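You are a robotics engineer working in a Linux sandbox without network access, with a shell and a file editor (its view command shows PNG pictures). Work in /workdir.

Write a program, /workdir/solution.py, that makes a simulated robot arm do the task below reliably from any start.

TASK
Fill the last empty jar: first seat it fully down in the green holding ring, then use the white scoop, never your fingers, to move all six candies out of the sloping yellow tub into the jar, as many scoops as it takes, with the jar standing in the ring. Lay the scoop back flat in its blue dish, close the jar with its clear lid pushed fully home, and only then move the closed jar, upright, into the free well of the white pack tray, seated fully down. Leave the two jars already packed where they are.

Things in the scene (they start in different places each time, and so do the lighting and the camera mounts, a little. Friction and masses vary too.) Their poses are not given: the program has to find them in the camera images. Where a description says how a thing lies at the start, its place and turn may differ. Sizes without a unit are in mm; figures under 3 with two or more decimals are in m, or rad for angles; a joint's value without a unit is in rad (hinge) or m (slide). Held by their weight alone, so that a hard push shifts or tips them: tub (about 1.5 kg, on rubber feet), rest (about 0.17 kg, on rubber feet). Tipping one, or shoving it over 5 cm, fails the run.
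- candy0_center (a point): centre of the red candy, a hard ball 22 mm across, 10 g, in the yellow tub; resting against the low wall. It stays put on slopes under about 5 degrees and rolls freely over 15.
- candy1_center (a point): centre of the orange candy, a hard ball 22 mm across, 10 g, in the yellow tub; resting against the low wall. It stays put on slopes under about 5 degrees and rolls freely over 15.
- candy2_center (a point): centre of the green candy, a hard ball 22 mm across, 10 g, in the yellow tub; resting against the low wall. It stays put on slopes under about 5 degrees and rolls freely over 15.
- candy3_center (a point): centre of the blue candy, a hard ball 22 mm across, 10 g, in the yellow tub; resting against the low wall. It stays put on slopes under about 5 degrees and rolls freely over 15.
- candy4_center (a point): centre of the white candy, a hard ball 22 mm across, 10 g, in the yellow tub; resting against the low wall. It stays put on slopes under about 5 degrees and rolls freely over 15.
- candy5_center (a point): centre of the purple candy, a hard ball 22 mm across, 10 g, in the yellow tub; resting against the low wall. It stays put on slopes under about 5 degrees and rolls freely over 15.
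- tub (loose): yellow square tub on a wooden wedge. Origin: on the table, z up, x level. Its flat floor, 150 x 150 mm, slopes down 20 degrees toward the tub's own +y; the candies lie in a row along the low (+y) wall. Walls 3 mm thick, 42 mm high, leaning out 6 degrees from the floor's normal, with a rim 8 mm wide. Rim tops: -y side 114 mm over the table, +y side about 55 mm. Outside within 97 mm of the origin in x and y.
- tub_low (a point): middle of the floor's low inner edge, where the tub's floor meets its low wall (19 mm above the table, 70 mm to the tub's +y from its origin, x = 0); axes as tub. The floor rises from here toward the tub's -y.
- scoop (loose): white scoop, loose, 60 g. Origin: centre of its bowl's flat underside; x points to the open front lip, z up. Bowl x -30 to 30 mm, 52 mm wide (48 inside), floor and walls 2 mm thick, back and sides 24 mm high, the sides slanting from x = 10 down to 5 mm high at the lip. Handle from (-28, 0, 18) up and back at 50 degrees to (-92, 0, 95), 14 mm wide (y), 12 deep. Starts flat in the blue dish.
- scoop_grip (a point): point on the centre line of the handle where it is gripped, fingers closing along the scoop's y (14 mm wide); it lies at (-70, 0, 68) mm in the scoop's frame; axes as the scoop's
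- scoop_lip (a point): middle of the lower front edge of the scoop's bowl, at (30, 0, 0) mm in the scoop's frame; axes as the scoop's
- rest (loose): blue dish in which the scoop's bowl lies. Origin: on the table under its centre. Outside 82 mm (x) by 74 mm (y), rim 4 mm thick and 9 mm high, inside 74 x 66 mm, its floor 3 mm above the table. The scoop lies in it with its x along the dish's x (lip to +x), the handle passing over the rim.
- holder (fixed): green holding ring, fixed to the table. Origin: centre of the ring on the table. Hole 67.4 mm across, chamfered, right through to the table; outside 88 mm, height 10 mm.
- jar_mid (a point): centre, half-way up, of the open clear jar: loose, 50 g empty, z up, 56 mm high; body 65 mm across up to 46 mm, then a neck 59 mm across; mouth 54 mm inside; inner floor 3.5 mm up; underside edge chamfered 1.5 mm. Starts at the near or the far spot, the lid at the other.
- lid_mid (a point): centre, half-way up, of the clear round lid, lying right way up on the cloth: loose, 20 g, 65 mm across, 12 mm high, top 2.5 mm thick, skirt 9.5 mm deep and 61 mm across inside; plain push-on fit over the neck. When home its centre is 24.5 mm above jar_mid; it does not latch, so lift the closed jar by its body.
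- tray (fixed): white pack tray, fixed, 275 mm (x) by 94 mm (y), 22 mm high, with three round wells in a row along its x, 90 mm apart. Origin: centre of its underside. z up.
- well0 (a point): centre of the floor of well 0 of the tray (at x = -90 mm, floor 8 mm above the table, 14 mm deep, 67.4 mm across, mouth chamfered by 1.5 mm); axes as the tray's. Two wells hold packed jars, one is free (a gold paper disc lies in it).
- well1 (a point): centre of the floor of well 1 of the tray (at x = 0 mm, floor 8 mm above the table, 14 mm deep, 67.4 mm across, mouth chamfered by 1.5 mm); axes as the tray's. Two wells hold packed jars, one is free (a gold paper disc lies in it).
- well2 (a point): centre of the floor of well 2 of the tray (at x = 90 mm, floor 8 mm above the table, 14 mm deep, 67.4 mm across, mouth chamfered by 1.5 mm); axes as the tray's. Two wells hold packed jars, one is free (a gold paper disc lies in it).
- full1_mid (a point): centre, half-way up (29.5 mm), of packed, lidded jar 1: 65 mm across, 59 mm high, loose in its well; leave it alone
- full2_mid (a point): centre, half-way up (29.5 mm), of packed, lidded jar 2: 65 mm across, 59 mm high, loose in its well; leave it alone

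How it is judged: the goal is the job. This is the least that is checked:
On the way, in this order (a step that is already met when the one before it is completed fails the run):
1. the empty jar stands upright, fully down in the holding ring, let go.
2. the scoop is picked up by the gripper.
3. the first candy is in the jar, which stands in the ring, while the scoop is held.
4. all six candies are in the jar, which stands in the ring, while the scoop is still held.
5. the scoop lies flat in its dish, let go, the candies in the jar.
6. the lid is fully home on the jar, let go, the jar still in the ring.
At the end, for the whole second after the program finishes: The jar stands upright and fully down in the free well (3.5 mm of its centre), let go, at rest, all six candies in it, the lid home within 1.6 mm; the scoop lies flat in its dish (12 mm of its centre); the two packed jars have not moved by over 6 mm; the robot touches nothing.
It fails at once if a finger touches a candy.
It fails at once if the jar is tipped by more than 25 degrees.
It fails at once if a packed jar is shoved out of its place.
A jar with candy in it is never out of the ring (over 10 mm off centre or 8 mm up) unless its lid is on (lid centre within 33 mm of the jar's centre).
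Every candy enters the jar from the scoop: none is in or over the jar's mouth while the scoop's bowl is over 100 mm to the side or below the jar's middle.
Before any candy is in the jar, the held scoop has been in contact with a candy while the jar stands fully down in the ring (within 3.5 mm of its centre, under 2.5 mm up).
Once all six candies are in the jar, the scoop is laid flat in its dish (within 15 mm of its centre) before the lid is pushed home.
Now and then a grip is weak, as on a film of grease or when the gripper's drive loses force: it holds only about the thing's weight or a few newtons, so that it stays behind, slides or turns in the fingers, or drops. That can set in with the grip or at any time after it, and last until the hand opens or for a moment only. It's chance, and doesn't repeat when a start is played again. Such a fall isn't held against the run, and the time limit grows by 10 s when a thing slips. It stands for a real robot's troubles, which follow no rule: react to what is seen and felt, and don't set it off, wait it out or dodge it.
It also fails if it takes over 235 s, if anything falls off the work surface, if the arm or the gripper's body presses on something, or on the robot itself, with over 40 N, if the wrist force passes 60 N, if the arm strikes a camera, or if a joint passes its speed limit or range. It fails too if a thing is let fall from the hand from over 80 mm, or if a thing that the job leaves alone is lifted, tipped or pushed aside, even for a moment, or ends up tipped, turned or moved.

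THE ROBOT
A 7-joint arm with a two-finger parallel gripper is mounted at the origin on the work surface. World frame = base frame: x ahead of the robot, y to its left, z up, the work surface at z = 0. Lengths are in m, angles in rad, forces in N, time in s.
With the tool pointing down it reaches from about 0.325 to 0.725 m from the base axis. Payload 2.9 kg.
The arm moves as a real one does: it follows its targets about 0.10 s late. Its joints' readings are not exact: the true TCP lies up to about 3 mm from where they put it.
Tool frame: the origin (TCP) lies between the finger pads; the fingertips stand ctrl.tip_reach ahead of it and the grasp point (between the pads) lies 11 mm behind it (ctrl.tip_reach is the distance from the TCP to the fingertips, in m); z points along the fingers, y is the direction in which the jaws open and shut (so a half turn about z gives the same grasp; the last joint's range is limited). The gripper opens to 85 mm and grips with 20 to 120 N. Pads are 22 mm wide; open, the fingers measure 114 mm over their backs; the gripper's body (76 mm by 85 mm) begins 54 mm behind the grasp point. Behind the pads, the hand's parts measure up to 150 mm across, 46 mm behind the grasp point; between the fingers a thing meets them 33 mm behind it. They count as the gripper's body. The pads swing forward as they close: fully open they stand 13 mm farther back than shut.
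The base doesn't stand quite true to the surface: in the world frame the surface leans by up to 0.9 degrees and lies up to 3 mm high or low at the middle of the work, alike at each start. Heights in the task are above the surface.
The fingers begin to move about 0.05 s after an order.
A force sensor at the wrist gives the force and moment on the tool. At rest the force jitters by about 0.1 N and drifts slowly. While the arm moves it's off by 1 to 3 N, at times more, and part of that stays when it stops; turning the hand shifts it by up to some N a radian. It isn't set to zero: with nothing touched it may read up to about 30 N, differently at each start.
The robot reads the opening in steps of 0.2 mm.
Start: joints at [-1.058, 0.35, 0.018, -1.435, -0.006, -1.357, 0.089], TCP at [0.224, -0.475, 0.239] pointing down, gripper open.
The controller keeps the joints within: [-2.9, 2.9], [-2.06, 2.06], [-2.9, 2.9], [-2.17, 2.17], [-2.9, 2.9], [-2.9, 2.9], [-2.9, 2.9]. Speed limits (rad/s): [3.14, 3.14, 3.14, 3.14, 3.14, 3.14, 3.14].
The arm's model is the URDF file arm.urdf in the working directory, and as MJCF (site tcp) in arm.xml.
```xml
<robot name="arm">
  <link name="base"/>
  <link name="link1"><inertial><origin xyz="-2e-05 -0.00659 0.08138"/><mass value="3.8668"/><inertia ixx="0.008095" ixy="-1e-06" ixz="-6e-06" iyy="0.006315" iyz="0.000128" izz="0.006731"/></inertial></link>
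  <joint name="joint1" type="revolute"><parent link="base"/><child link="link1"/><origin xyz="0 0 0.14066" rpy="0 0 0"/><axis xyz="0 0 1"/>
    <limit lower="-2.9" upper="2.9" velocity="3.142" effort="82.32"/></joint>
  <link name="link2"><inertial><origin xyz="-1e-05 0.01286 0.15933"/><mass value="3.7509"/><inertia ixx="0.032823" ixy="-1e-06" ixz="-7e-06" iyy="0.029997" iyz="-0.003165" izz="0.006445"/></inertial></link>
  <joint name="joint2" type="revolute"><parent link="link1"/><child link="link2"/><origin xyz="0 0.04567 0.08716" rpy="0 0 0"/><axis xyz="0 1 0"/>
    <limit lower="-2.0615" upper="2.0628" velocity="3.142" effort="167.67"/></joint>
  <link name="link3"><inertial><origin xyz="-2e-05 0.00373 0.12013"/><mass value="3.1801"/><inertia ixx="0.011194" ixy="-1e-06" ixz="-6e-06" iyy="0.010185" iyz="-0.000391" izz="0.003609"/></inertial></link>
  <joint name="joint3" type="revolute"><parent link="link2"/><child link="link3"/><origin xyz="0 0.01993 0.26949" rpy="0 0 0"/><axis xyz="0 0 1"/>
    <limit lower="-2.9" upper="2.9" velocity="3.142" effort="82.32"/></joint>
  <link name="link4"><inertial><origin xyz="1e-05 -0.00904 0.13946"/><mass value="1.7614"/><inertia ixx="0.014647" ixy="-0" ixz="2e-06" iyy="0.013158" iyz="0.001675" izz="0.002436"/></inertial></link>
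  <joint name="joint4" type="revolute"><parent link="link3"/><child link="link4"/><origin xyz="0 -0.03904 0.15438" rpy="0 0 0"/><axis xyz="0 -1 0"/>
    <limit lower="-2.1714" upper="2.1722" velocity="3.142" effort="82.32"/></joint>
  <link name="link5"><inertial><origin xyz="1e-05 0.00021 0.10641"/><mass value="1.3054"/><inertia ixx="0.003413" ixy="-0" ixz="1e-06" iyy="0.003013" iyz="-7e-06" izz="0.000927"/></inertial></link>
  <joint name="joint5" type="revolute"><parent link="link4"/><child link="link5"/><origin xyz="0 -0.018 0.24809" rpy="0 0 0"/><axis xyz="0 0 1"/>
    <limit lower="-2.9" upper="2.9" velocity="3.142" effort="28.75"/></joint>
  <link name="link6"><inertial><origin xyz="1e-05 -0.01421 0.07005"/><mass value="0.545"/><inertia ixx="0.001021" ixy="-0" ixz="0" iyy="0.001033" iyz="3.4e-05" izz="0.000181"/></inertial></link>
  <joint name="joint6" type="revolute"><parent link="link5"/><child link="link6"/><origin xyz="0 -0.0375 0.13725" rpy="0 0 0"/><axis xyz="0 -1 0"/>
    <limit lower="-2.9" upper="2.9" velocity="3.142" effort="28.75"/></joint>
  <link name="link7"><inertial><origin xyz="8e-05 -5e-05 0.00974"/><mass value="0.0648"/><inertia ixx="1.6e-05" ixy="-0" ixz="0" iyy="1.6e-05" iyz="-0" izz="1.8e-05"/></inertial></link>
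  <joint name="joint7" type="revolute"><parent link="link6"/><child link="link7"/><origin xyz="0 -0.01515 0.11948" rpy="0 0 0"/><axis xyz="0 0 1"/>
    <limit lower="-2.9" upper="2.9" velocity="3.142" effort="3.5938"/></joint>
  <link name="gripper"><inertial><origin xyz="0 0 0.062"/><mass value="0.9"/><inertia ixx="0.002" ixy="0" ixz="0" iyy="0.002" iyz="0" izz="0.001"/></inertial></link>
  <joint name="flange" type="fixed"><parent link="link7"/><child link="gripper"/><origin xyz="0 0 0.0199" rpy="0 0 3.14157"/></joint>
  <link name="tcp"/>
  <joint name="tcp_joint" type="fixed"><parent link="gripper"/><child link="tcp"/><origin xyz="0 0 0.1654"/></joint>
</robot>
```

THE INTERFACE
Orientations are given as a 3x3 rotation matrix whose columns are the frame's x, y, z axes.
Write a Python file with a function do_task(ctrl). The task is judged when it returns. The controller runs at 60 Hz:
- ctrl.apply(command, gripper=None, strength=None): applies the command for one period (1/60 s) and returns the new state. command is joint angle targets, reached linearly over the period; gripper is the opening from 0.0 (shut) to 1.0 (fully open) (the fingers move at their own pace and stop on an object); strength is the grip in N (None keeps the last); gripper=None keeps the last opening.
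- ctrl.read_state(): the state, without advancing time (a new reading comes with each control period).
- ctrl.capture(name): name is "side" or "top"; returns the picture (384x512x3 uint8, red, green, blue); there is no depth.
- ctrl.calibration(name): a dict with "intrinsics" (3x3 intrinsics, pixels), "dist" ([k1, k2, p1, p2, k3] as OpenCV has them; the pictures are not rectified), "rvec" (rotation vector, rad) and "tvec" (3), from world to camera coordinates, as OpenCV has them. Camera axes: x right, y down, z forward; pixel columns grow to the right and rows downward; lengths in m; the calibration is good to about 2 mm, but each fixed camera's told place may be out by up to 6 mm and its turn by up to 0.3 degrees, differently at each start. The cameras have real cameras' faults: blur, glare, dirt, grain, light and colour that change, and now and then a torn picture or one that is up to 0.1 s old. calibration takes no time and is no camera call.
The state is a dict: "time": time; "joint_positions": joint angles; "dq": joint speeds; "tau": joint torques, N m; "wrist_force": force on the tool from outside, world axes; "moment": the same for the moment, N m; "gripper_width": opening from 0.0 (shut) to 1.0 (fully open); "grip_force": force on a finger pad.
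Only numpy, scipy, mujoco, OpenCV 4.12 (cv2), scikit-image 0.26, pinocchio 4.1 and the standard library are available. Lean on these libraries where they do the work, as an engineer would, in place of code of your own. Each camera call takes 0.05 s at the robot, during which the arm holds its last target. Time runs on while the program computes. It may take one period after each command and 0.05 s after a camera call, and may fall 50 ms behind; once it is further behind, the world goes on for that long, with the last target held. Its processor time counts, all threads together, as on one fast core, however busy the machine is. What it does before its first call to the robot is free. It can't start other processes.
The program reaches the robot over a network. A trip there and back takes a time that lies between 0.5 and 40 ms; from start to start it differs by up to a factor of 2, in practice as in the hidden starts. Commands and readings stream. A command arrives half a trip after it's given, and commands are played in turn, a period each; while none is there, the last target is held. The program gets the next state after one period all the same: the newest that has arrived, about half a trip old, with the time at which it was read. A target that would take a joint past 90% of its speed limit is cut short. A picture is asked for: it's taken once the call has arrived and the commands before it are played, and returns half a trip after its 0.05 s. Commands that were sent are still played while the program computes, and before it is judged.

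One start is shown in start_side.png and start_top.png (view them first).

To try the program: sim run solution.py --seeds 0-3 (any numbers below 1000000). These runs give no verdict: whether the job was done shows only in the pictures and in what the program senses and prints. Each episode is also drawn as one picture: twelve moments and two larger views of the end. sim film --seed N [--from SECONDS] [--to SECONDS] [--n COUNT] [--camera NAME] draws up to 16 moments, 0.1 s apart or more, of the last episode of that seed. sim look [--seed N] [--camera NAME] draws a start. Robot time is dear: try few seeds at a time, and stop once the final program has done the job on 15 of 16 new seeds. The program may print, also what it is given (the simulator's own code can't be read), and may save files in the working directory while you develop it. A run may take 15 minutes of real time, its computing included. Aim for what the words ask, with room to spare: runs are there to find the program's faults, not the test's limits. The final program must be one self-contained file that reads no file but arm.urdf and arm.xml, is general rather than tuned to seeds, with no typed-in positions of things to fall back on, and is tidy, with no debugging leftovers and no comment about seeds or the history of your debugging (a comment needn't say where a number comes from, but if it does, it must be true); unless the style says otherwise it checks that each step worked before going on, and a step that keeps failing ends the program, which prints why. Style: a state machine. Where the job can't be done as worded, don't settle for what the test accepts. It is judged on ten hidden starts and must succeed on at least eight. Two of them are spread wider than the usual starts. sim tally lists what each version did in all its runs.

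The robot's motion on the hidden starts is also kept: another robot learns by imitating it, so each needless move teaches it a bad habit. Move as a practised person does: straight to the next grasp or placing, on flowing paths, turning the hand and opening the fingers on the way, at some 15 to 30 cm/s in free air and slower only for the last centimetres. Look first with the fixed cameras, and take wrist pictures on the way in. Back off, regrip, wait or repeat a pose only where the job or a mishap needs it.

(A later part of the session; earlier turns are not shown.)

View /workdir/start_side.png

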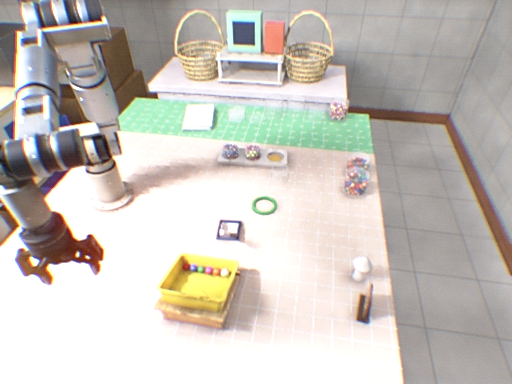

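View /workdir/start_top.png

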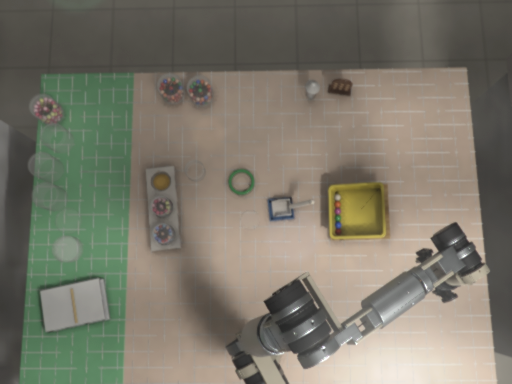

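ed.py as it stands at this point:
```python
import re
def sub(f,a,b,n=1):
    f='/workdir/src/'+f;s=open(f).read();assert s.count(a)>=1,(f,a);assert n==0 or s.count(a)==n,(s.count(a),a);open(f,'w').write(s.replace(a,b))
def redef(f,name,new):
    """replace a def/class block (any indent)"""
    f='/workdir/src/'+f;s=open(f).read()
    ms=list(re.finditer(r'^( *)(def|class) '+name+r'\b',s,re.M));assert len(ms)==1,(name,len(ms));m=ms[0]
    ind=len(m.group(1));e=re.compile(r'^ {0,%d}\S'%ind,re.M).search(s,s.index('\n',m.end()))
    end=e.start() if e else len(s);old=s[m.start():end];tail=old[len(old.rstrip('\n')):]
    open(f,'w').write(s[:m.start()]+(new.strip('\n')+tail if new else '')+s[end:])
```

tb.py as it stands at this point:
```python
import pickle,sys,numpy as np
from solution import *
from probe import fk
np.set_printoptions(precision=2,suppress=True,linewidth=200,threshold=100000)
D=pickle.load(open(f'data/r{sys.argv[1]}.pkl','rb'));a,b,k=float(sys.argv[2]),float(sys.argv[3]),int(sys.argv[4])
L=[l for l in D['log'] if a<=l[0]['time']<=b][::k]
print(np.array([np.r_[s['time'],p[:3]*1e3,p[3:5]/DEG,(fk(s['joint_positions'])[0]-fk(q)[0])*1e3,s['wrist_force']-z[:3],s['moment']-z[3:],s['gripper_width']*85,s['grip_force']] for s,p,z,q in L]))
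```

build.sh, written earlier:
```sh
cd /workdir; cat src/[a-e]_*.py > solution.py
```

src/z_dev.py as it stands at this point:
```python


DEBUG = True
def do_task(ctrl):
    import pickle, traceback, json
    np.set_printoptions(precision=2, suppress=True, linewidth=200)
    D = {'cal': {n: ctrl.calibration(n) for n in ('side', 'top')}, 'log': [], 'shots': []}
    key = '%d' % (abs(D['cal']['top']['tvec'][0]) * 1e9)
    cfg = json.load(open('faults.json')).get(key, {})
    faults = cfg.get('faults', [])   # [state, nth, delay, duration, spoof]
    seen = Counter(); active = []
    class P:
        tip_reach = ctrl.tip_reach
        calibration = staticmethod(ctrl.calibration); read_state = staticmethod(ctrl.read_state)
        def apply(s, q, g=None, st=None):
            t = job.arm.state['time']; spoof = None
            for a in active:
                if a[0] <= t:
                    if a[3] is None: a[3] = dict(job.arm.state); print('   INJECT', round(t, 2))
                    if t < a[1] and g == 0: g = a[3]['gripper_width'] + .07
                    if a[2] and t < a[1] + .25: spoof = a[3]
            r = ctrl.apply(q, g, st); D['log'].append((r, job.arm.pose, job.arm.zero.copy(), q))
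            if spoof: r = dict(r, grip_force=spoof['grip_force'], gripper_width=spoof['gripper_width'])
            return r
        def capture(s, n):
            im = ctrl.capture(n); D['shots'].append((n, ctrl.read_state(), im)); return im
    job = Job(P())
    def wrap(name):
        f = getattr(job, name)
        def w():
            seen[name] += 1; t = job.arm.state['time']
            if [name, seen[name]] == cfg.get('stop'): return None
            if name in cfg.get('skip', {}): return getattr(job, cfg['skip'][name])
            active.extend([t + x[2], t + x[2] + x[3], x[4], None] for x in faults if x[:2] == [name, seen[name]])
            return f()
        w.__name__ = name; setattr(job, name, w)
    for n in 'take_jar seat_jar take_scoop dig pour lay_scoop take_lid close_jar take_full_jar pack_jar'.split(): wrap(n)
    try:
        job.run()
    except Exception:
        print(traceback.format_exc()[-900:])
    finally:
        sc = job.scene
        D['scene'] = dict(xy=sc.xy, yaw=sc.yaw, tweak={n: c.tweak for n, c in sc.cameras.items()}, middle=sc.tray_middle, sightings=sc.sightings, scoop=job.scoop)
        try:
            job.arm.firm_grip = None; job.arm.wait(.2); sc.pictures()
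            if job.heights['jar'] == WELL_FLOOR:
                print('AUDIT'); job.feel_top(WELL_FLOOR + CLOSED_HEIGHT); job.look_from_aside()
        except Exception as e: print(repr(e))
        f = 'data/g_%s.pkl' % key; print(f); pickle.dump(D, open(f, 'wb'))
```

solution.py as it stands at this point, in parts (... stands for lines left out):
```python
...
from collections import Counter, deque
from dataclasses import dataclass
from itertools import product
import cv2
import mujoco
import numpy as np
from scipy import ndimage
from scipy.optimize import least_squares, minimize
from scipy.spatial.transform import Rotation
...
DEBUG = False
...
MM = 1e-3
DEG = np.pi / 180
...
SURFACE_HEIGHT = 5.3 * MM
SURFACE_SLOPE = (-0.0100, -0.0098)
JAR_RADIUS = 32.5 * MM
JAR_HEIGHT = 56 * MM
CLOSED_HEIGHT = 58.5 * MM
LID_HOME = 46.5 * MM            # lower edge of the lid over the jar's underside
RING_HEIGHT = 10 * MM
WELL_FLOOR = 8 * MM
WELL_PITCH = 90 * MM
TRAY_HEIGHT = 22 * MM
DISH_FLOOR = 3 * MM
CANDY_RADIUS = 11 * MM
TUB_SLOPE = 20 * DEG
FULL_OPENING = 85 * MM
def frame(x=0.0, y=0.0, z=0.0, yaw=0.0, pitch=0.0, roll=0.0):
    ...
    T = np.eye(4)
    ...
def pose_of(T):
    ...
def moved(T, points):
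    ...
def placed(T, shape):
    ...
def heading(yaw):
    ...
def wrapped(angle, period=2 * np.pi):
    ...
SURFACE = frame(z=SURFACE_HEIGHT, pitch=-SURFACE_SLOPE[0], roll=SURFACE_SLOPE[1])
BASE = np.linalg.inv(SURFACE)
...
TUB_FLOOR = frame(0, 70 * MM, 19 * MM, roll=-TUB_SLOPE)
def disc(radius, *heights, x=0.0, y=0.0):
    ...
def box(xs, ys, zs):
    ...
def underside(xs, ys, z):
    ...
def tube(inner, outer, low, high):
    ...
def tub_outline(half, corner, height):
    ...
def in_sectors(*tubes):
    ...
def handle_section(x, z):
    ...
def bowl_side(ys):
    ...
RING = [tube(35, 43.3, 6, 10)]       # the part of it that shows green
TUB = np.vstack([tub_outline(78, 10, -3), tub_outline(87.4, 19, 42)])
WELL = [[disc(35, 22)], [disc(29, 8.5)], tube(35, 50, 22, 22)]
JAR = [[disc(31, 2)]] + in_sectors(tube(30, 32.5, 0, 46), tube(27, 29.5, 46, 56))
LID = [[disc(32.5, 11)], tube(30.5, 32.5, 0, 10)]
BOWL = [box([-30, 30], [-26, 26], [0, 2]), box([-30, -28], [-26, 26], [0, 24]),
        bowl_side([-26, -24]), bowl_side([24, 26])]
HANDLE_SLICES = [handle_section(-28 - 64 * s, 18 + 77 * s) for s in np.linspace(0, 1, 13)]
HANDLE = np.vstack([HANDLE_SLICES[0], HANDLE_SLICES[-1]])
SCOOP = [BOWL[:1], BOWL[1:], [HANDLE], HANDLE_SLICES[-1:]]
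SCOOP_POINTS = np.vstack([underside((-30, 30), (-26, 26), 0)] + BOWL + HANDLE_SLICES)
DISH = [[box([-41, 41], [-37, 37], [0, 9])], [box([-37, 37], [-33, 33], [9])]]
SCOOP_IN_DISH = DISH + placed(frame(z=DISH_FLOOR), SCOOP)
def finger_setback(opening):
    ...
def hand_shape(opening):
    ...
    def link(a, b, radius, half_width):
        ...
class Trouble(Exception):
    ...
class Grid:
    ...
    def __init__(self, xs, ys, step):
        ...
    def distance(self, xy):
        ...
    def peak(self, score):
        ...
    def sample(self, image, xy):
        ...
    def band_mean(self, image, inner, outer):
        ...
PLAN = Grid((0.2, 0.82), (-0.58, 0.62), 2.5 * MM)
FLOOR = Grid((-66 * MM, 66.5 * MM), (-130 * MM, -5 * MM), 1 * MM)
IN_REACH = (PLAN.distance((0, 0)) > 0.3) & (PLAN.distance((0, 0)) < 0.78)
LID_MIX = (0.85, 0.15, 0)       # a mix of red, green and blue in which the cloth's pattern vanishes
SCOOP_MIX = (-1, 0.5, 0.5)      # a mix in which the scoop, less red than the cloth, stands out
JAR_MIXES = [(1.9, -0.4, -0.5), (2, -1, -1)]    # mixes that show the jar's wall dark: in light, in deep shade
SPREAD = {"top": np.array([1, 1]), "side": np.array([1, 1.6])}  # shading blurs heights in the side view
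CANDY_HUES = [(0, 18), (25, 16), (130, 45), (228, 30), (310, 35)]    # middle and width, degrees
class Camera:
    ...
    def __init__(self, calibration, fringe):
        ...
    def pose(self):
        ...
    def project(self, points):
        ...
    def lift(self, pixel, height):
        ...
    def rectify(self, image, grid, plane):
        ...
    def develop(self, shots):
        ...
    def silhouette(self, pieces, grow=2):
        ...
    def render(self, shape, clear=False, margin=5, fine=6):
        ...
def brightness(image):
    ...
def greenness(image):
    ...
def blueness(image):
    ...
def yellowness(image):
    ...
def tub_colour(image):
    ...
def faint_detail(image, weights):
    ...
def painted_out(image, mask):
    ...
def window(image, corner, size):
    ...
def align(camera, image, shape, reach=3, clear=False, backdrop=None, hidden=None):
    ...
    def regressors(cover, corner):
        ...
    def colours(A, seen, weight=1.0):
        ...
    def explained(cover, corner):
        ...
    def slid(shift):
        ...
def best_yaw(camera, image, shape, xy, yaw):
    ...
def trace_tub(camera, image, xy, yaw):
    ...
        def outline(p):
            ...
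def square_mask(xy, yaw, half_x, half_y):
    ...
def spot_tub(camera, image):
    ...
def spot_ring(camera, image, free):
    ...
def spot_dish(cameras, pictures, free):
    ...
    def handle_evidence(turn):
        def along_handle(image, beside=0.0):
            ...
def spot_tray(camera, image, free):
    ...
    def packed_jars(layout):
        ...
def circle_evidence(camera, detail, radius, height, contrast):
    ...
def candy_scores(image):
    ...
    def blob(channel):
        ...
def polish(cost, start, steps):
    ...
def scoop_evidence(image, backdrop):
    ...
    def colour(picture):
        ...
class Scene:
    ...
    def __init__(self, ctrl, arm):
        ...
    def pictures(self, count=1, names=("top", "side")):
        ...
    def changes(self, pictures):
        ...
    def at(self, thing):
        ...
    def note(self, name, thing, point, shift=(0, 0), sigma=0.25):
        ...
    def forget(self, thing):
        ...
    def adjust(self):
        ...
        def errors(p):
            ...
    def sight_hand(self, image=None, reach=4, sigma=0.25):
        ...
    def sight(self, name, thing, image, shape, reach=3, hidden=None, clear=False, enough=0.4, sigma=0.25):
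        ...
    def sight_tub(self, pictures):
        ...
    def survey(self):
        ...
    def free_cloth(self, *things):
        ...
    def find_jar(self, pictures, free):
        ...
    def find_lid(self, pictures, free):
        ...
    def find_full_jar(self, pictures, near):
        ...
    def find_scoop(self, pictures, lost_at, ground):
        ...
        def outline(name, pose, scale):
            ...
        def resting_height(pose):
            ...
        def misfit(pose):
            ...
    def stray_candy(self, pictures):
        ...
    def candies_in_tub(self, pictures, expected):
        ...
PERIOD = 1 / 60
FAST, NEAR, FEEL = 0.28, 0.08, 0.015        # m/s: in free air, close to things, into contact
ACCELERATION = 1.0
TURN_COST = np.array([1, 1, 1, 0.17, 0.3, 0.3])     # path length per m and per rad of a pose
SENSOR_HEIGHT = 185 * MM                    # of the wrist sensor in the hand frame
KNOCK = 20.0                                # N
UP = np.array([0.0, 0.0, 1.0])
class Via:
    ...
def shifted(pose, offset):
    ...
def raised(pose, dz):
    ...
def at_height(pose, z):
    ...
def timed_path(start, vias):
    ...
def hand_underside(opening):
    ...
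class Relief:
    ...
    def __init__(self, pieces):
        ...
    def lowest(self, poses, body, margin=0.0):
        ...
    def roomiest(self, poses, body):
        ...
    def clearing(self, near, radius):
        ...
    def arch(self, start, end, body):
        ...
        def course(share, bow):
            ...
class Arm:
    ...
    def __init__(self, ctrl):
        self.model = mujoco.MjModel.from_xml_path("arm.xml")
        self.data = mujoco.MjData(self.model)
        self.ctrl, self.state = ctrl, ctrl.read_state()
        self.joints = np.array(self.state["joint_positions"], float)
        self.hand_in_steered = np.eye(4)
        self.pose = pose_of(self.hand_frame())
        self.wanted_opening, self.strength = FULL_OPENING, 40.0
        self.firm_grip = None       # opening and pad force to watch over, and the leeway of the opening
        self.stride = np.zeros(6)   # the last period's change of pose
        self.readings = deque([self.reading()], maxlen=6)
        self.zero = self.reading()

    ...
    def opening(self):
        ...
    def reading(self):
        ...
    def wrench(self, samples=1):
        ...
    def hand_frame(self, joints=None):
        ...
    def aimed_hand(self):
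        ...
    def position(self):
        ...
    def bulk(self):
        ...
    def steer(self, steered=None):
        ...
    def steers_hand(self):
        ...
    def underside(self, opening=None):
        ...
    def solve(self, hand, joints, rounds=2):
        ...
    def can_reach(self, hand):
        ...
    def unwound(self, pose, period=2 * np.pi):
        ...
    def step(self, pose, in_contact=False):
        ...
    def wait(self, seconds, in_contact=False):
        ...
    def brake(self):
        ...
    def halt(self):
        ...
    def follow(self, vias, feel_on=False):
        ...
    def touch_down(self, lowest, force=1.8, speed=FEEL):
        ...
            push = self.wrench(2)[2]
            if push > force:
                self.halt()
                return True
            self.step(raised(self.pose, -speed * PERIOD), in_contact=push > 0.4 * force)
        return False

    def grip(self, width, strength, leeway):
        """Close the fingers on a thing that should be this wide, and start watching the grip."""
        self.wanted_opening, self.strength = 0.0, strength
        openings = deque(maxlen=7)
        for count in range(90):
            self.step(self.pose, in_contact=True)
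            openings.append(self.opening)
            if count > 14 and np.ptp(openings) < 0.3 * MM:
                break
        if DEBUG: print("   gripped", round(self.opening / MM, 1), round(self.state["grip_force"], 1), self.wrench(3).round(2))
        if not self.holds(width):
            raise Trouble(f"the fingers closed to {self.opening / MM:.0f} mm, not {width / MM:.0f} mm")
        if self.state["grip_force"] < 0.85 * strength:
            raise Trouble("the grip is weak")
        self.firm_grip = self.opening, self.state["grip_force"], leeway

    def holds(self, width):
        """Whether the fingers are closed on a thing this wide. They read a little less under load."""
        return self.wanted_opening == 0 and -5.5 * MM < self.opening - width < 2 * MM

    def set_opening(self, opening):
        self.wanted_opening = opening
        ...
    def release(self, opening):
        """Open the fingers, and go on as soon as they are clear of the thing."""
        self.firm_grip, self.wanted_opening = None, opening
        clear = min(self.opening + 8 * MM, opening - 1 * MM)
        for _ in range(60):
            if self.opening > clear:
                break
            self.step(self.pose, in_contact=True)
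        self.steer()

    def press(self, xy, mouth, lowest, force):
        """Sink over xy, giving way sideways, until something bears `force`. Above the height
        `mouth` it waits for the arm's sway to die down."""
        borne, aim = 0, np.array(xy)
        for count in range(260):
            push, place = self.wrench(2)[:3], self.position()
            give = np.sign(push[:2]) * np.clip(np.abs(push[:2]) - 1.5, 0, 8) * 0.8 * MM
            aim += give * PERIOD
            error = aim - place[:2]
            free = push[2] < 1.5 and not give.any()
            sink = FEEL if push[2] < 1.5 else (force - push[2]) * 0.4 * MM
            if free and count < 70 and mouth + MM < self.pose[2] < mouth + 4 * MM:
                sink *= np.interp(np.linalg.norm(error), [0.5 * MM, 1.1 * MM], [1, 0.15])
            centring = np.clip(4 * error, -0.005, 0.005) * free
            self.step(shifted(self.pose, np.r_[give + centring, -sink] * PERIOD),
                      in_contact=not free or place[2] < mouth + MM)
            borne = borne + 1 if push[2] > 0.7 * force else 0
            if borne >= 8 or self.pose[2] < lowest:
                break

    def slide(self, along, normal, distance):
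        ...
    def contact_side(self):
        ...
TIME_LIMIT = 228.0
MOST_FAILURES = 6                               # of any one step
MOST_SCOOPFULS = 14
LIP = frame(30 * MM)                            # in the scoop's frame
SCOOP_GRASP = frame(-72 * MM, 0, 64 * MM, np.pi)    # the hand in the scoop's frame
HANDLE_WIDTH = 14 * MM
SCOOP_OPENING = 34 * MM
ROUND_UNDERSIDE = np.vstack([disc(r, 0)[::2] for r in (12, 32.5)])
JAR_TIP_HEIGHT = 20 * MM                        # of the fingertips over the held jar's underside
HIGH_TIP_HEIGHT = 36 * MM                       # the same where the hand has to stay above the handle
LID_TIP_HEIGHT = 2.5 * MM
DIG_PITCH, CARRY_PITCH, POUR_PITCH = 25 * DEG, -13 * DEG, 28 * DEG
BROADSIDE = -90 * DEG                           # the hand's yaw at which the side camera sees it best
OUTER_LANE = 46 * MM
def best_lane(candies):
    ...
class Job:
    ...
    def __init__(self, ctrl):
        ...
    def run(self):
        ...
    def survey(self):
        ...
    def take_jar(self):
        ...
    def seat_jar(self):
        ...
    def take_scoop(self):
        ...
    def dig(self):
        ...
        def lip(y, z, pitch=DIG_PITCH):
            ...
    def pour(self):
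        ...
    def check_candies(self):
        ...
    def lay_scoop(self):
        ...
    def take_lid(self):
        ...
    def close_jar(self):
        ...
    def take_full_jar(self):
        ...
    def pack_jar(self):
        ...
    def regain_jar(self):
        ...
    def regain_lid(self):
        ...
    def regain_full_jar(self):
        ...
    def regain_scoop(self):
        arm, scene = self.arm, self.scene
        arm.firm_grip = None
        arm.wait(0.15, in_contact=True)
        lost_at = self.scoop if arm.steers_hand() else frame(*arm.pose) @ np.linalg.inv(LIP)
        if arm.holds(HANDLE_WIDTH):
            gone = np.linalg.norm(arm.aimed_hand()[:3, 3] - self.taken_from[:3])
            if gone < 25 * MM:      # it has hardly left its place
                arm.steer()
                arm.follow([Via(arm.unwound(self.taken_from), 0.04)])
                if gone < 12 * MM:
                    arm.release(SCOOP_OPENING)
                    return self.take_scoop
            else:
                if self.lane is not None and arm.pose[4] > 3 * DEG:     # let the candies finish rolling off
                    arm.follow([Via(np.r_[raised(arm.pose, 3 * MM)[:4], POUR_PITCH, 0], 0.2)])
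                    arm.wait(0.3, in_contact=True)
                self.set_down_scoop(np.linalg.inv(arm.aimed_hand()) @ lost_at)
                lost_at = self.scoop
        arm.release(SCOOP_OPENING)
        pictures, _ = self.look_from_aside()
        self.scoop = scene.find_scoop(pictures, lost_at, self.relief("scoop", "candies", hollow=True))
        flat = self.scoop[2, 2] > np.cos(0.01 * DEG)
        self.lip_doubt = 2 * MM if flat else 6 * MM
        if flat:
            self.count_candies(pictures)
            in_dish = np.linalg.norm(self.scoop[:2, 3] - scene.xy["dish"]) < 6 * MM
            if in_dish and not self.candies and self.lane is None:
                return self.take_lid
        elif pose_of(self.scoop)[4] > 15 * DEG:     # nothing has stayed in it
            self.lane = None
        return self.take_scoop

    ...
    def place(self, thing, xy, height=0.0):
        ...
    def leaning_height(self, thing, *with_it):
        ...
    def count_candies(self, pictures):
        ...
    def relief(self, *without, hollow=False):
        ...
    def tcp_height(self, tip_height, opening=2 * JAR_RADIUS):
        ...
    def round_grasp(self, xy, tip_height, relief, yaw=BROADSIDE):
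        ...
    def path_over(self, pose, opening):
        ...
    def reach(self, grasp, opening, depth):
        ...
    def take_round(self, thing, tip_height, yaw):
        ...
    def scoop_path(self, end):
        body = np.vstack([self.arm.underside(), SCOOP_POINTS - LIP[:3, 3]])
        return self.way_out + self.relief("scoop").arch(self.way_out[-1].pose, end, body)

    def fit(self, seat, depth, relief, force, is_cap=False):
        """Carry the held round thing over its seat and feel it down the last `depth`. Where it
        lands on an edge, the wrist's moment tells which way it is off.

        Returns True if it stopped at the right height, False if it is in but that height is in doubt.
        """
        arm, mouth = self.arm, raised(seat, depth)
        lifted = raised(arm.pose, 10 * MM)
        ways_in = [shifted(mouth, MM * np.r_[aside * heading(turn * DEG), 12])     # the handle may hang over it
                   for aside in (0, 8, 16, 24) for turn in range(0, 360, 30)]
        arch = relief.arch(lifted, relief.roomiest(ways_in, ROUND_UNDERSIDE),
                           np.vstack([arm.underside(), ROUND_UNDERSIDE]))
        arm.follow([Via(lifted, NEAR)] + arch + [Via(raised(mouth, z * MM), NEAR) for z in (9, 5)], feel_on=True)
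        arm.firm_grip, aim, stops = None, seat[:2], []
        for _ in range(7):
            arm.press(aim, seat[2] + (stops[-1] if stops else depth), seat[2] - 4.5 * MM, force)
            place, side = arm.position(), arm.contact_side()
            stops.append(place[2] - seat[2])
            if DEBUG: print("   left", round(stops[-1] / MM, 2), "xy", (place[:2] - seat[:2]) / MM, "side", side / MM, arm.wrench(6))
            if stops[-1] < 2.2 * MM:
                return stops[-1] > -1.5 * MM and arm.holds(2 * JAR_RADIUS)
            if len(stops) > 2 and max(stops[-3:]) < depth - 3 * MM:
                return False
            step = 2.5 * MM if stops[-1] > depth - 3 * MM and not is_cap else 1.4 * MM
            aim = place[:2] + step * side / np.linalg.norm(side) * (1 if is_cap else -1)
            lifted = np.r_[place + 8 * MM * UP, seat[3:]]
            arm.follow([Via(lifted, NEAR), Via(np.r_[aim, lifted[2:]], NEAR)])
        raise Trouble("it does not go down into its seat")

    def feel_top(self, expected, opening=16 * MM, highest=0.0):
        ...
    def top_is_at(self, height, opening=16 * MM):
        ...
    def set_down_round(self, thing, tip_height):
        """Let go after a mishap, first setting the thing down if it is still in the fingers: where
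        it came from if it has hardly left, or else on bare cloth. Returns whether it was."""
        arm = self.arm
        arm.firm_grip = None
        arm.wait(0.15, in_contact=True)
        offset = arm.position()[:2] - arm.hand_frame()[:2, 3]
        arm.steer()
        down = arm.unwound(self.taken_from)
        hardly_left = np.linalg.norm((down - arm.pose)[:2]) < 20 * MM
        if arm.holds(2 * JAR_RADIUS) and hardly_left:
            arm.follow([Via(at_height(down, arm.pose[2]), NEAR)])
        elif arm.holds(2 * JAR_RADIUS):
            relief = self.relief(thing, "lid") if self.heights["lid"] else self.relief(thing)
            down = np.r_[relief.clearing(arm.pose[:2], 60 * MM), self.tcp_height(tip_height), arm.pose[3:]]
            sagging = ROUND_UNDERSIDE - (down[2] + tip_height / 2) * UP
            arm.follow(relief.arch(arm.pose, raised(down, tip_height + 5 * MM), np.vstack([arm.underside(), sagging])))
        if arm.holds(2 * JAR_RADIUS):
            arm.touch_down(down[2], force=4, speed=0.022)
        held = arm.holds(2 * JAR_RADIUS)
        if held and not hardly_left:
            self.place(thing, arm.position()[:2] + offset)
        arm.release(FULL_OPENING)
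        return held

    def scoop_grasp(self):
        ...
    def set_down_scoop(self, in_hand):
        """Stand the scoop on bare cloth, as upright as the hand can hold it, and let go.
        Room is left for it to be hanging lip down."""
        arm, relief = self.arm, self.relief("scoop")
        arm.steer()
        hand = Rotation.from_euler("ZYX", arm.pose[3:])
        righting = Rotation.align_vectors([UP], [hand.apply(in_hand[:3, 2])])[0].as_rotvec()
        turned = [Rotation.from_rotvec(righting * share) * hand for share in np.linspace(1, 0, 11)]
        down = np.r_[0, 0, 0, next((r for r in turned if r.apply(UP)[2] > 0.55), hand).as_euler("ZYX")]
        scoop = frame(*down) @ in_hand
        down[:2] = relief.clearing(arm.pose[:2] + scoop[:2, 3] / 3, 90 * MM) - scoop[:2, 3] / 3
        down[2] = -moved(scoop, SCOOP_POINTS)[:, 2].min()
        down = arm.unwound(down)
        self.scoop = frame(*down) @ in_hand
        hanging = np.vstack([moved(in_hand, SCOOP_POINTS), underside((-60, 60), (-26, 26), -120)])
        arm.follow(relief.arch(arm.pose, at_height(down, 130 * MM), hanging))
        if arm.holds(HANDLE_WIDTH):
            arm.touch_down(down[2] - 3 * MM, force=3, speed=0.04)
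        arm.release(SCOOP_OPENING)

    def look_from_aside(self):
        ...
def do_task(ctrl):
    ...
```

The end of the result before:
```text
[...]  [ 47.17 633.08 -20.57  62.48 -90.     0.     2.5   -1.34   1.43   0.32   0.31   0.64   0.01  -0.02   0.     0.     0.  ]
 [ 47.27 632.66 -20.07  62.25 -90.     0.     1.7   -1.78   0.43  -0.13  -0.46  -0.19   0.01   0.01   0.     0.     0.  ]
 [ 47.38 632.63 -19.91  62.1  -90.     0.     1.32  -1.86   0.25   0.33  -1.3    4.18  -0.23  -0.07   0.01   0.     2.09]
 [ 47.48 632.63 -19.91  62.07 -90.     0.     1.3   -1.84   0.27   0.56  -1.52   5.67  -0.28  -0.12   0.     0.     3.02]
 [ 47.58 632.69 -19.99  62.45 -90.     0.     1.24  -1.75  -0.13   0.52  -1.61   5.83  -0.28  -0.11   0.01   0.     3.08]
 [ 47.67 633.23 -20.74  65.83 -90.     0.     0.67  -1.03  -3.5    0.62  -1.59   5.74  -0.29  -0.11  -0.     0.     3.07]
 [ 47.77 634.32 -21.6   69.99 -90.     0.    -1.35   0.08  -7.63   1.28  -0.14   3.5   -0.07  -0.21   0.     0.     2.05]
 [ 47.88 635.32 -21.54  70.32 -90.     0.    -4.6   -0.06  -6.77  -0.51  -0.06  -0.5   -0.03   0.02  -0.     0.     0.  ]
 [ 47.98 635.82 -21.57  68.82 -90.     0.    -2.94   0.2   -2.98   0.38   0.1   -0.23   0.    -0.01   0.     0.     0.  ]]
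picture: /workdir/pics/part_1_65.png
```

```bash
cd /workdir && export OMP_NUM_THREADS=1 OPENBLAS_NUM_THREADS=1; cat solution.py > probe9.py; cat >> probe9.py <<'E'

def do_task(ctrl):
    j=Job(ctrl);j.survey();a=j.arm
    j.reach(j.round_grasp(j.scene.xy['lid'],LID_TIP_HEIGHT,j.relief('lid')),FULL_OPENING,.03)
    for st,w in ((40,56),(40,53),(40,59),(60,56)):
        a.strength=st;a.wanted_opening=w*MM;o=[]
        for i in range(12): a.wait(.05);o.append((round(a.opening/MM,1),round(a.state['grip_force'])))
        print(st,w,o[2:])
        a.set_opening(FULL_OPENING);a.wait(.1)
E
sim run probe9.py --seeds 3
```

```text
seed 3: ran (9.87 s, 0.63 s of it while the program computed)
  peaks (forces smoothed over 0.04 s; joint_speed as a share of its limit): {'wrist_N': 8.39, 'joint_speed': 0.27}
  printed:
    40 56 [(75.2, 0), (68.4, 0), (61.7, 46), (61.7, 44), (61.7, 44), (61.7, 44), (61.7, 44), (61.7, 44), (61.7, 44), (61.7, 44)]
    40 53 [(75.2, 0), (68.4, 0), (61.7, 46), (61.7, 44), (61.7, 44), (61.7, 44), (61.7, 44), (61.7, 44), (61.7, 44), (61.7, 44)]
    40 59 [(75.2, 0), (68.4, 0), (61.9, 46), (61.7, 44), (61.7, 44), (61.7, 44), (61.7, 44), (61.7, 44), (61.7, 44), (61.7, 44)]
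    60 56 [(75.2, 0), (68.2, 0), (61.2, 60), (61.1, 66), (61.1, 66), (61.1, 65), (61.1, 65), (61.1, 65), (61.1, 65), (61.1, 65)]
seed 3 drawn, picture: /workdir/pics/film_111_3.png
1 run
```

```bash
cd /workdir && export OMP_NUM_THREADS=1 OPENBLAS_NUM_THREADS=1; cat > e1.py <<'E'
from ed import *
f='c_move.py'
redef(f,'grip','''    def grip(self, width, strength, leeway):
        """Close the fingers on a thing that should be this wide, and start watching the grip.
        They are sent only a little past it, so that they cannot swing down onto anything if it is lost."""
        self.wanted_opening, self.strength, self.gripped_width = width - 8 * MM, strength, width
        openings = deque(maxlen=7)
        for count in range(90):
            self.step(self.pose, in_contact=True)
            openings.append(self.opening)
            if count > 14 and np.ptp(openings) < 0.3 * MM:
                break
        if DEBUG: print("   gripped", round(self.opening / MM, 1), round(self.state["grip_force"], 1), self.wrench(3).round(2))
        if not self.holding:
            raise Trouble(f"the fingers closed to {self.opening / MM:.0f} mm, not {width / MM:.0f} mm")
        if self.state["grip_force"] < 0.85 * strength:
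            raise Trouble("the grip is weak")
        self.firm_grip = self.opening, self.state["grip_force"], leeway
''')
redef(f,'holds','''    @property
    def holding(self):
        """Whether the gripped thing is still between the fingers. They read a little less under load."""
        return self.gripped_width is not None and -5.5 * MM < self.opening - self.gripped_width < 2 * MM
''')
sub(f,'        self.firm_grip, self.wanted_opening = None, opening','        self.firm_grip, self.gripped_width, self.wanted_opening = None, None, opening')
sub(f,'''        self.firm_grip = None       # opening''','''        self.gripped_width = None
        self.firm_grip = None       # opening''')
sub(f,'borne, aim = 0, np.array(xy)','borne, aim, held = 0, np.array(xy), self.holding')
sub(f,'if borne >= 8 or self.pose[2] < lowest:','if borne >= 8 or self.pose[2] < lowest or self.holding != held:')
f='d_job.py'
sub(f,'''            if stops[-1] < 2.2 * MM:
                return stops[-1] > -1.5 * MM and arm.holds(2 * JAR_RADIUS)
''','''            if stops[-1] < 2.2 * MM or not arm.holding:
                return stops[-1] > -1.5 * MM and arm.holding
''')
sub(f,'False if it is in but that height is in doubt','False if it may be home but that is in doubt')
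sub(f,'arm.holds(2 * JAR_RADIUS)','arm.holding',0)
sub(f,'arm.holds(HANDLE_WIDTH)','arm.holding',0)
sub('z_dev.py','and g == 0:','and job.arm.gripped_width:')
E
python3 e1.py && sh build.sh; grep -n 'holds(\|wanted_opening' solution.py; python3 tb.py 31 10.3 13.4 5;  python3 tb.py 40 8.3 11.2 5
```

```text
942:        self.wanted_opening, self.strength = FULL_OPENING, 40.0
1027:        self.state = self.ctrl.apply(self.joints, self.wanted_opening / FULL_OPENING, self.strength)
1058:                self.wanted_opening = via.opening
1078:        self.wanted_opening, self.strength, self.gripped_width = width - 8 * MM, strength, width
1098:        self.wanted_opening = opening
1106:        self.firm_grip, self.gripped_width, self.wanted_opening = None, None, opening
1504:        vias = self.relief().arch(arm.pose, pose, np.vstack([hand_underside(opening), hand_underside(arm.wanted_opening)]))
1515:            if arm.wanted_opening != opening:
[[  10.3   528.01  -21.87   13.9  -108.      0.     -1.53    0.14    1.36   -0.11    0.14    0.17    0.01   -0.     -0.     62.04   44.89]
 [  10.38  528.24  -21.85   13.02 -108.      0.     -1.04   -0.03    1.05   -0.14   -0.24    0.08    0.     -0.      0.     62.04   44.89]
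 [  10.47  528.22  -21.8    11.77 -108.      0.     -0.33   -0.05    1.55    0.38   -0.15    0.54    0.     -0.01    0.     62.04   44.89]
 [  10.55  528.02  -21.76   10.62 -108.      0.      0.32   -0.01    1.67   -0.18   -0.14   -0.05    0.      0.      0.     62.04   44.89]
 [  10.63  527.65  -21.75    9.37 -108.      0.      1.33    0.05    2.13   -0.2    -0.11   -0.03    0.      0.01   -0.     62.04   44.89]
 [  10.72  527.23  -21.77    8.12 -108.      0.      2.54    0.14    2.75    0.11    0.04    0.09    0.     -0.     -0.     62.04   44.89]
 [  10.8   526.81  -21.8     6.87 -108.      0.      3.51    0.19    3.27    0.22    0.21    0.68    0.     -0.03    0.     62.04   44.89]
 [  10.88  526.4   -21.82    5.62 -108.      0.      2.69    0.17    2.79   -0.13    0.16   -0.06   -0.      0.01    0.     62.04   44.89]
 [  10.97  526.03  -21.83    4.37 -108.      0.      1.92    0.1     2.37    0.15    0.02   -0.06    0.01    0.      0.     62.04   44.89]
 [  11.05  525.94  -21.82    3.56 -108.      0.      1.7     0.31    2.24    0.08    0.82    5.28    0.12    0.06   -0.02   62.04   45.4 ]
 [  11.13  525.94  -21.82    3.49 -108.      0.      1.78    0.96    1.74    0.12    0.18    6.58   -0.18    0.03   -0.     62.04   45.54]
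 [  11.22  525.96  -21.81    3.54 -108.      0.      1.76    1.04    1.57    0.2     0.4     7.5    -0.11    0.06   -0.01   62.04   45.62]
 [  11.3   526.27  -21.65    5.13 -108.      0.      1.44    0.81    0.01    0.27    0.55    7.66   -0.07    0.06   -0.01   62.04   45.64]
 [  11.38  527.08  -21.21    9.2  -108.      0.      0.6     0.42   -4.09    0.48   -0.09    7.27   -0.2     0.02    0.01   62.04   45.61]
 [  11.47  527.96  -20.43   12.8  -108.      0.     -0.9    -0.51   -7.33    3.5    -0.71    5.09   -0.25   -0.58    0.06   62.04   45.38]
 [  11.55  528.39  -19.56   13.14 -108.      0.     -2.71   -1.7    -6.62    1.63   -0.2     0.01    0.04   -0.33    0.01   62.04   44.91]
 [  11.63  528.49  -19.44   12.14 -108.      0.     -2.74   -2.04   -4.26    1.09    0.61   -0.17    0.11   -0.19   -0.01   62.04   44.86]
 [  11.72  528.91  -19.02   10.89 -108.      0.     -2.93   -2.31   -2.34   -0.33   -0.07    0.01   -0.02    0.07   -0.01   62.04   44.89]
 [  11.8   529.32  -18.61    9.64 -108.      0.     -2.77   -2.21   -0.79   -0.31    0.04    0.27   -0.02    0.05   -0.     62.04   44.89]
 [  11.88  529.74  -18.27    9.02 -108.      0.     -2.47   -1.82    0.21   -0.33   -0.14    0.14   -0.01    0.05   -0.01   62.04   44.89]
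 [  11.97  530.05  -18.16    8.49 -108.      0.     -1.64   -1.24    1.13   -0.5     0.11   -0.08   -0.      0.03    0.     62.04   44.89]
 [  12.05  529.9   -18.25    7.57 -108.      0.     -0.31   -0.67    2.37   -0.11    0.01   -0.13   -0.01    0.02   -0.01   62.04   44.89]
 [  12.13  529.49  -18.47    7.39 -108.      0.      0.77   -0.25    2.54   -0.05   -0.02   -0.26   -0.      0.03    0.     62.04   44.89]
 [  12.22  529.07  -18.72    7.2  -108.      0.      1.66    0.03    2.71   -0.35   -0.36   -0.19   -0.      0.02   -0.     62.04   44.89]
 [  12.3   528.66  -18.98    7.01 -108.      0.      2.47    0.34    2.89    0.28    0.03   -0.27   -0.01    0.02   -0.     62.04   44.89]
 [  12.38  528.24  -19.26    6.82 -108.      0.      3.25    0.61    3.07    0.04   -0.12   -0.2    -0.      0.02   -0.     62.04   44.89]
 [  12.47  527.82  -19.54    6.64 -108.      0.      3.47    0.89    2.68   -0.16    0.03   -0.4     0.01    0.01   -0.     62.04   44.89]
 [  12.55  527.41  -19.8     6.45 -108.      0.      2.57    1.07    1.83   -0.07    0.1    -0.3    -0.01    0.01    0.     62.04   44.89]
 [  12.63  527.06  -20.05    6.23 -108.      0.      1.76    1.27    1.2    -0.13    0.25    0.38   -0.01    0.01    0.     62.04   44.89]
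 [  12.72  527.01  -20.28    5.1  -108.      0.      1.04    1.44    1.7    -0.13    0.02   -0.16    0.01    0.01    0.     62.04   44.89]
 [  12.8   527.16  -20.43    3.85 -108.      0.      0.58    1.08    1.94   -0.27    0.02   -0.13   -0.      0.     -0.     62.04   44.89]
 [  12.88  527.41  -20.41    2.6  -108.      0.      0.14    0.61    1.8    -0.22   -0.14   -0.01   -0.01    0.      0.     62.04   44.89]
 [  12.97  527.7   -20.29    1.35 -108.      0.     -0.12    0.41    1.66   -0.06   -0.07    0.23    0.01    0.      0.     62.04   44.89]
 [  13.05  527.95  -20.15    0.1  -108.      0.     -0.17    0.12    1.62   -0.1    -0.31    0.27    0.     -0.      0.     62.04   44.89]
 [  13.13  528.07  -20.04   -0.67 -108.      0.     -0.17   -0.      1.64   -0.58    0.3     6.5     0.06    0.01    0.     62.04   45.53]
 [  13.22  528.07  -20.04   -0.63 -108.      0.     -0.18    0.      1.54   -0.91    0.6    12.27    0.06    0.06   -0.     62.04   46.08]
 [  13.3   528.07  -20.04   -0.58 -108.      0.     -0.17   -0.      1.49   -0.97    0.58   12.05    0.07    0.09   -0.     62.04   46.06]
 [  13.38  528.07  -20.04   -0.58 -108.      0.     -0.47   -0.      0.14   -0.53   -0.27    0.1    -0.01    0.02    0.     70.11    0.  ]]
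[[  8.31 452.58 -74.74   9.66 -84.     0.     0.21  -0.91   1.69   0.25  -0.07   0.05   0.    -0.    -0.01  62.04  45.62]
 [  8.39 452.39 -74.93   8.41 -84.     0.     0.38  -0.29   1.74  -0.16  -0.05  -0.02   0.01   0.01   0.    62.04  45.62]
 [  8.47 452.27 -75.22   7.16 -84.     0.     0.24   0.11   1.69   0.15   0.03  -0.13   0.     0.    -0.    62.04  45.62]
 [  8.56 452.23 -75.53   5.91 -84.     0.     0.15   0.49   1.68  -0.05   0.1   -0.04   0.    -0.01  -0.    62.04  45.62]
 [  8.64 452.22 -75.86   4.66 -84.     0.     0.17   0.85   1.7   -0.12  -0.23   1.53  -0.11  -0.02   0.01  62.04  45.82]
 [  8.72 452.22 -75.93   4.29 -84.     0.     0.3    0.42   1.56   0.04  -1.68   6.49  -0.21   0.08   0.01  62.04  46.3 ]
 [  8.81 452.22 -75.95   4.27 -84.     0.     0.46   0.21   1.33   0.03  -1.67   8.39  -0.18   0.13   0.01  62.04  46.45]
 [  8.89 452.23 -75.95   4.48 -84.     0.     0.51   0.19   1.08  -0.41  -1.81   8.49  -0.18   0.17   0.01  62.04  46.47]
 [  8.97 452.34 -75.92   6.65 -84.     0.     0.37   0.14  -1.08  -0.48  -1.89   8.43  -0.18   0.17   0.01  62.04  46.47]
 [  9.06 452.59 -75.9   10.85 -84.     0.     0.08   0.08  -5.26   0.21  -2.04   8.16  -0.18   0.01  -0.    62.04  46.47]
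 [  9.14 453.07 -76.54  13.57 -84.     0.    -0.91   1.13  -7.46   1.68  -0.64   2.91  -0.15  -0.44  -0.11  62.04  46.02]
 [  9.22 453.34 -77.06  13.32 -84.     0.    -2.41   1.6   -5.57   1.65  -1.58  -0.41  -0.26  -0.42   0.01  62.04  45.53]
 [  9.31 453.59 -77.3   12.07 -84.     0.    -3.18   1.31  -2.93  -0.76  -0.1    0.2    0.04   0.1   -0.    62.04  45.62]
 [  9.39 454.01 -77.62  10.82 -84.     0.    -3.14   1.17  -1.33  -0.34   0.15  -0.21   0.04   0.05   0.01  62.04  45.62]
 [  9.47 454.43 -77.74   9.57 -84.     0.    -2.72   0.68   0.38  -0.17   0.02  -0.14   0.03   0.05   0.01  62.04  45.62]
 [  9.56 454.83 -77.67   9.38 -84.     0.    -2.03   0.14   0.89  -0.25  -0.25  -0.2    0.01   0.03   0.    62.04  45.62]
 [  9.64 454.85 -77.48   8.51 -84.     0.    -0.71  -0.24   2.13  -0.17   0.16   0.06   0.01   0.02   0.    62.04  45.62]
 [  9.72 454.48 -77.24   8.3  -84.     0.     0.46  -0.48   2.38  -0.08   0.18   0.19   0.01   0.03   0.    62.04  45.62]
 [  9.81 454.07 -77.     8.11 -84.     0.     1.19  -0.75   2.14   0.1   -0.28   0.15   0.     0.02  -0.    62.04  45.62]
 [  9.89 453.65 -76.76   7.93 -84.     0.     1.89  -1.01   2.02  -0.03   0.09   0.05   0.01   0.02  -0.    62.04  45.62]
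 [  9.97 453.23 -76.51   7.74 -84.     0.     2.59  -1.26   2.02  -0.16   0.02  -0.09   0.     0.01   0.    62.04  45.62]
 [ 10.06 452.82 -76.26   7.55 -84.     0.     3.31  -1.53   2.12   0.2   -0.01   0.32   0.01  -0.01  -0.01  62.04  45.62]
 [ 10.14 452.4  -76.01   7.36 -84.     0.     2.71  -1.58   1.6    0.27  -0.34  -0.33  -0.01   0.02  -0.01  62.04  45.62]
 [ 10.22 452.01 -75.9    7.11 -84.     0.     1.93  -1.18   1.09   0.49   0.19   0.12   0.01   0.01  -0.    62.04  45.62]
 [ 10.31 451.93 -75.95   5.93 -84.     0.     1.12  -0.67   1.61  -0.11   0.04  -0.16  -0.     0.01   0.    62.04  45.62]
 [ 10.39 452.08 -76.12   4.68 -84.     0.     0.66  -0.23   2.1    0.12   0.2   -0.07   0.01  -0.01   0.    62.04  45.62]
 [ 10.47 452.31 -76.36   3.43 -84.     0.     0.23   0.05   2.02  -0.     0.17  -0.14   0.     0.    -0.    62.04  45.62]
 [ 10.56 452.57 -76.64   2.18 -84.     0.     0.09   0.47   1.92  -0.05  -0.29   0.21  -0.05  -0.02   0.    62.04  45.63]
 [ 10.64 452.78 -76.94   0.93 -84.     0.     0.05   0.8    1.84   0.19  -0.16  -0.04  -0.04  -0.01  -0.    62.04  45.63]
 [ 10.72 452.93 -77.25  -0.32 -84.     0.     0.05   1.12   1.77   0.05  -0.45  -0.06  -0.05  -0.01   0.    62.04  45.63]
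 [ 10.81 452.98 -77.37  -0.9  -84.     0.     0.05   1.22   1.78  -0.73   0.36   9.72   0.06  -0.04  -0.02  62.04  46.61]
 [ 10.89 452.98 -77.37  -0.74 -84.     0.     0.05   1.21   1.56  -1.85   1.14  15.98   0.22   0.12  -0.04  62.04  47.24]
 [ 10.97 452.97 -77.37  -0.64 -84.     0.     0.06   1.22   1.46  -1.74   1.09  15.78   0.2    0.11  -0.05  62.04  47.22]
 [ 11.06 452.97 -77.37  -0.64 -84.     0.    -0.09   1.31   0.11  -0.21  -0.37  -0.62  -0.     0.     0.    69.     0.  ]
 [ 11.14 453.18 -79.36  37.64 -84.     0.    -0.27   1.32  -0.76  -0.23   0.2    0.16   0.02   0.01   0.    80.08   0.  ]]
```

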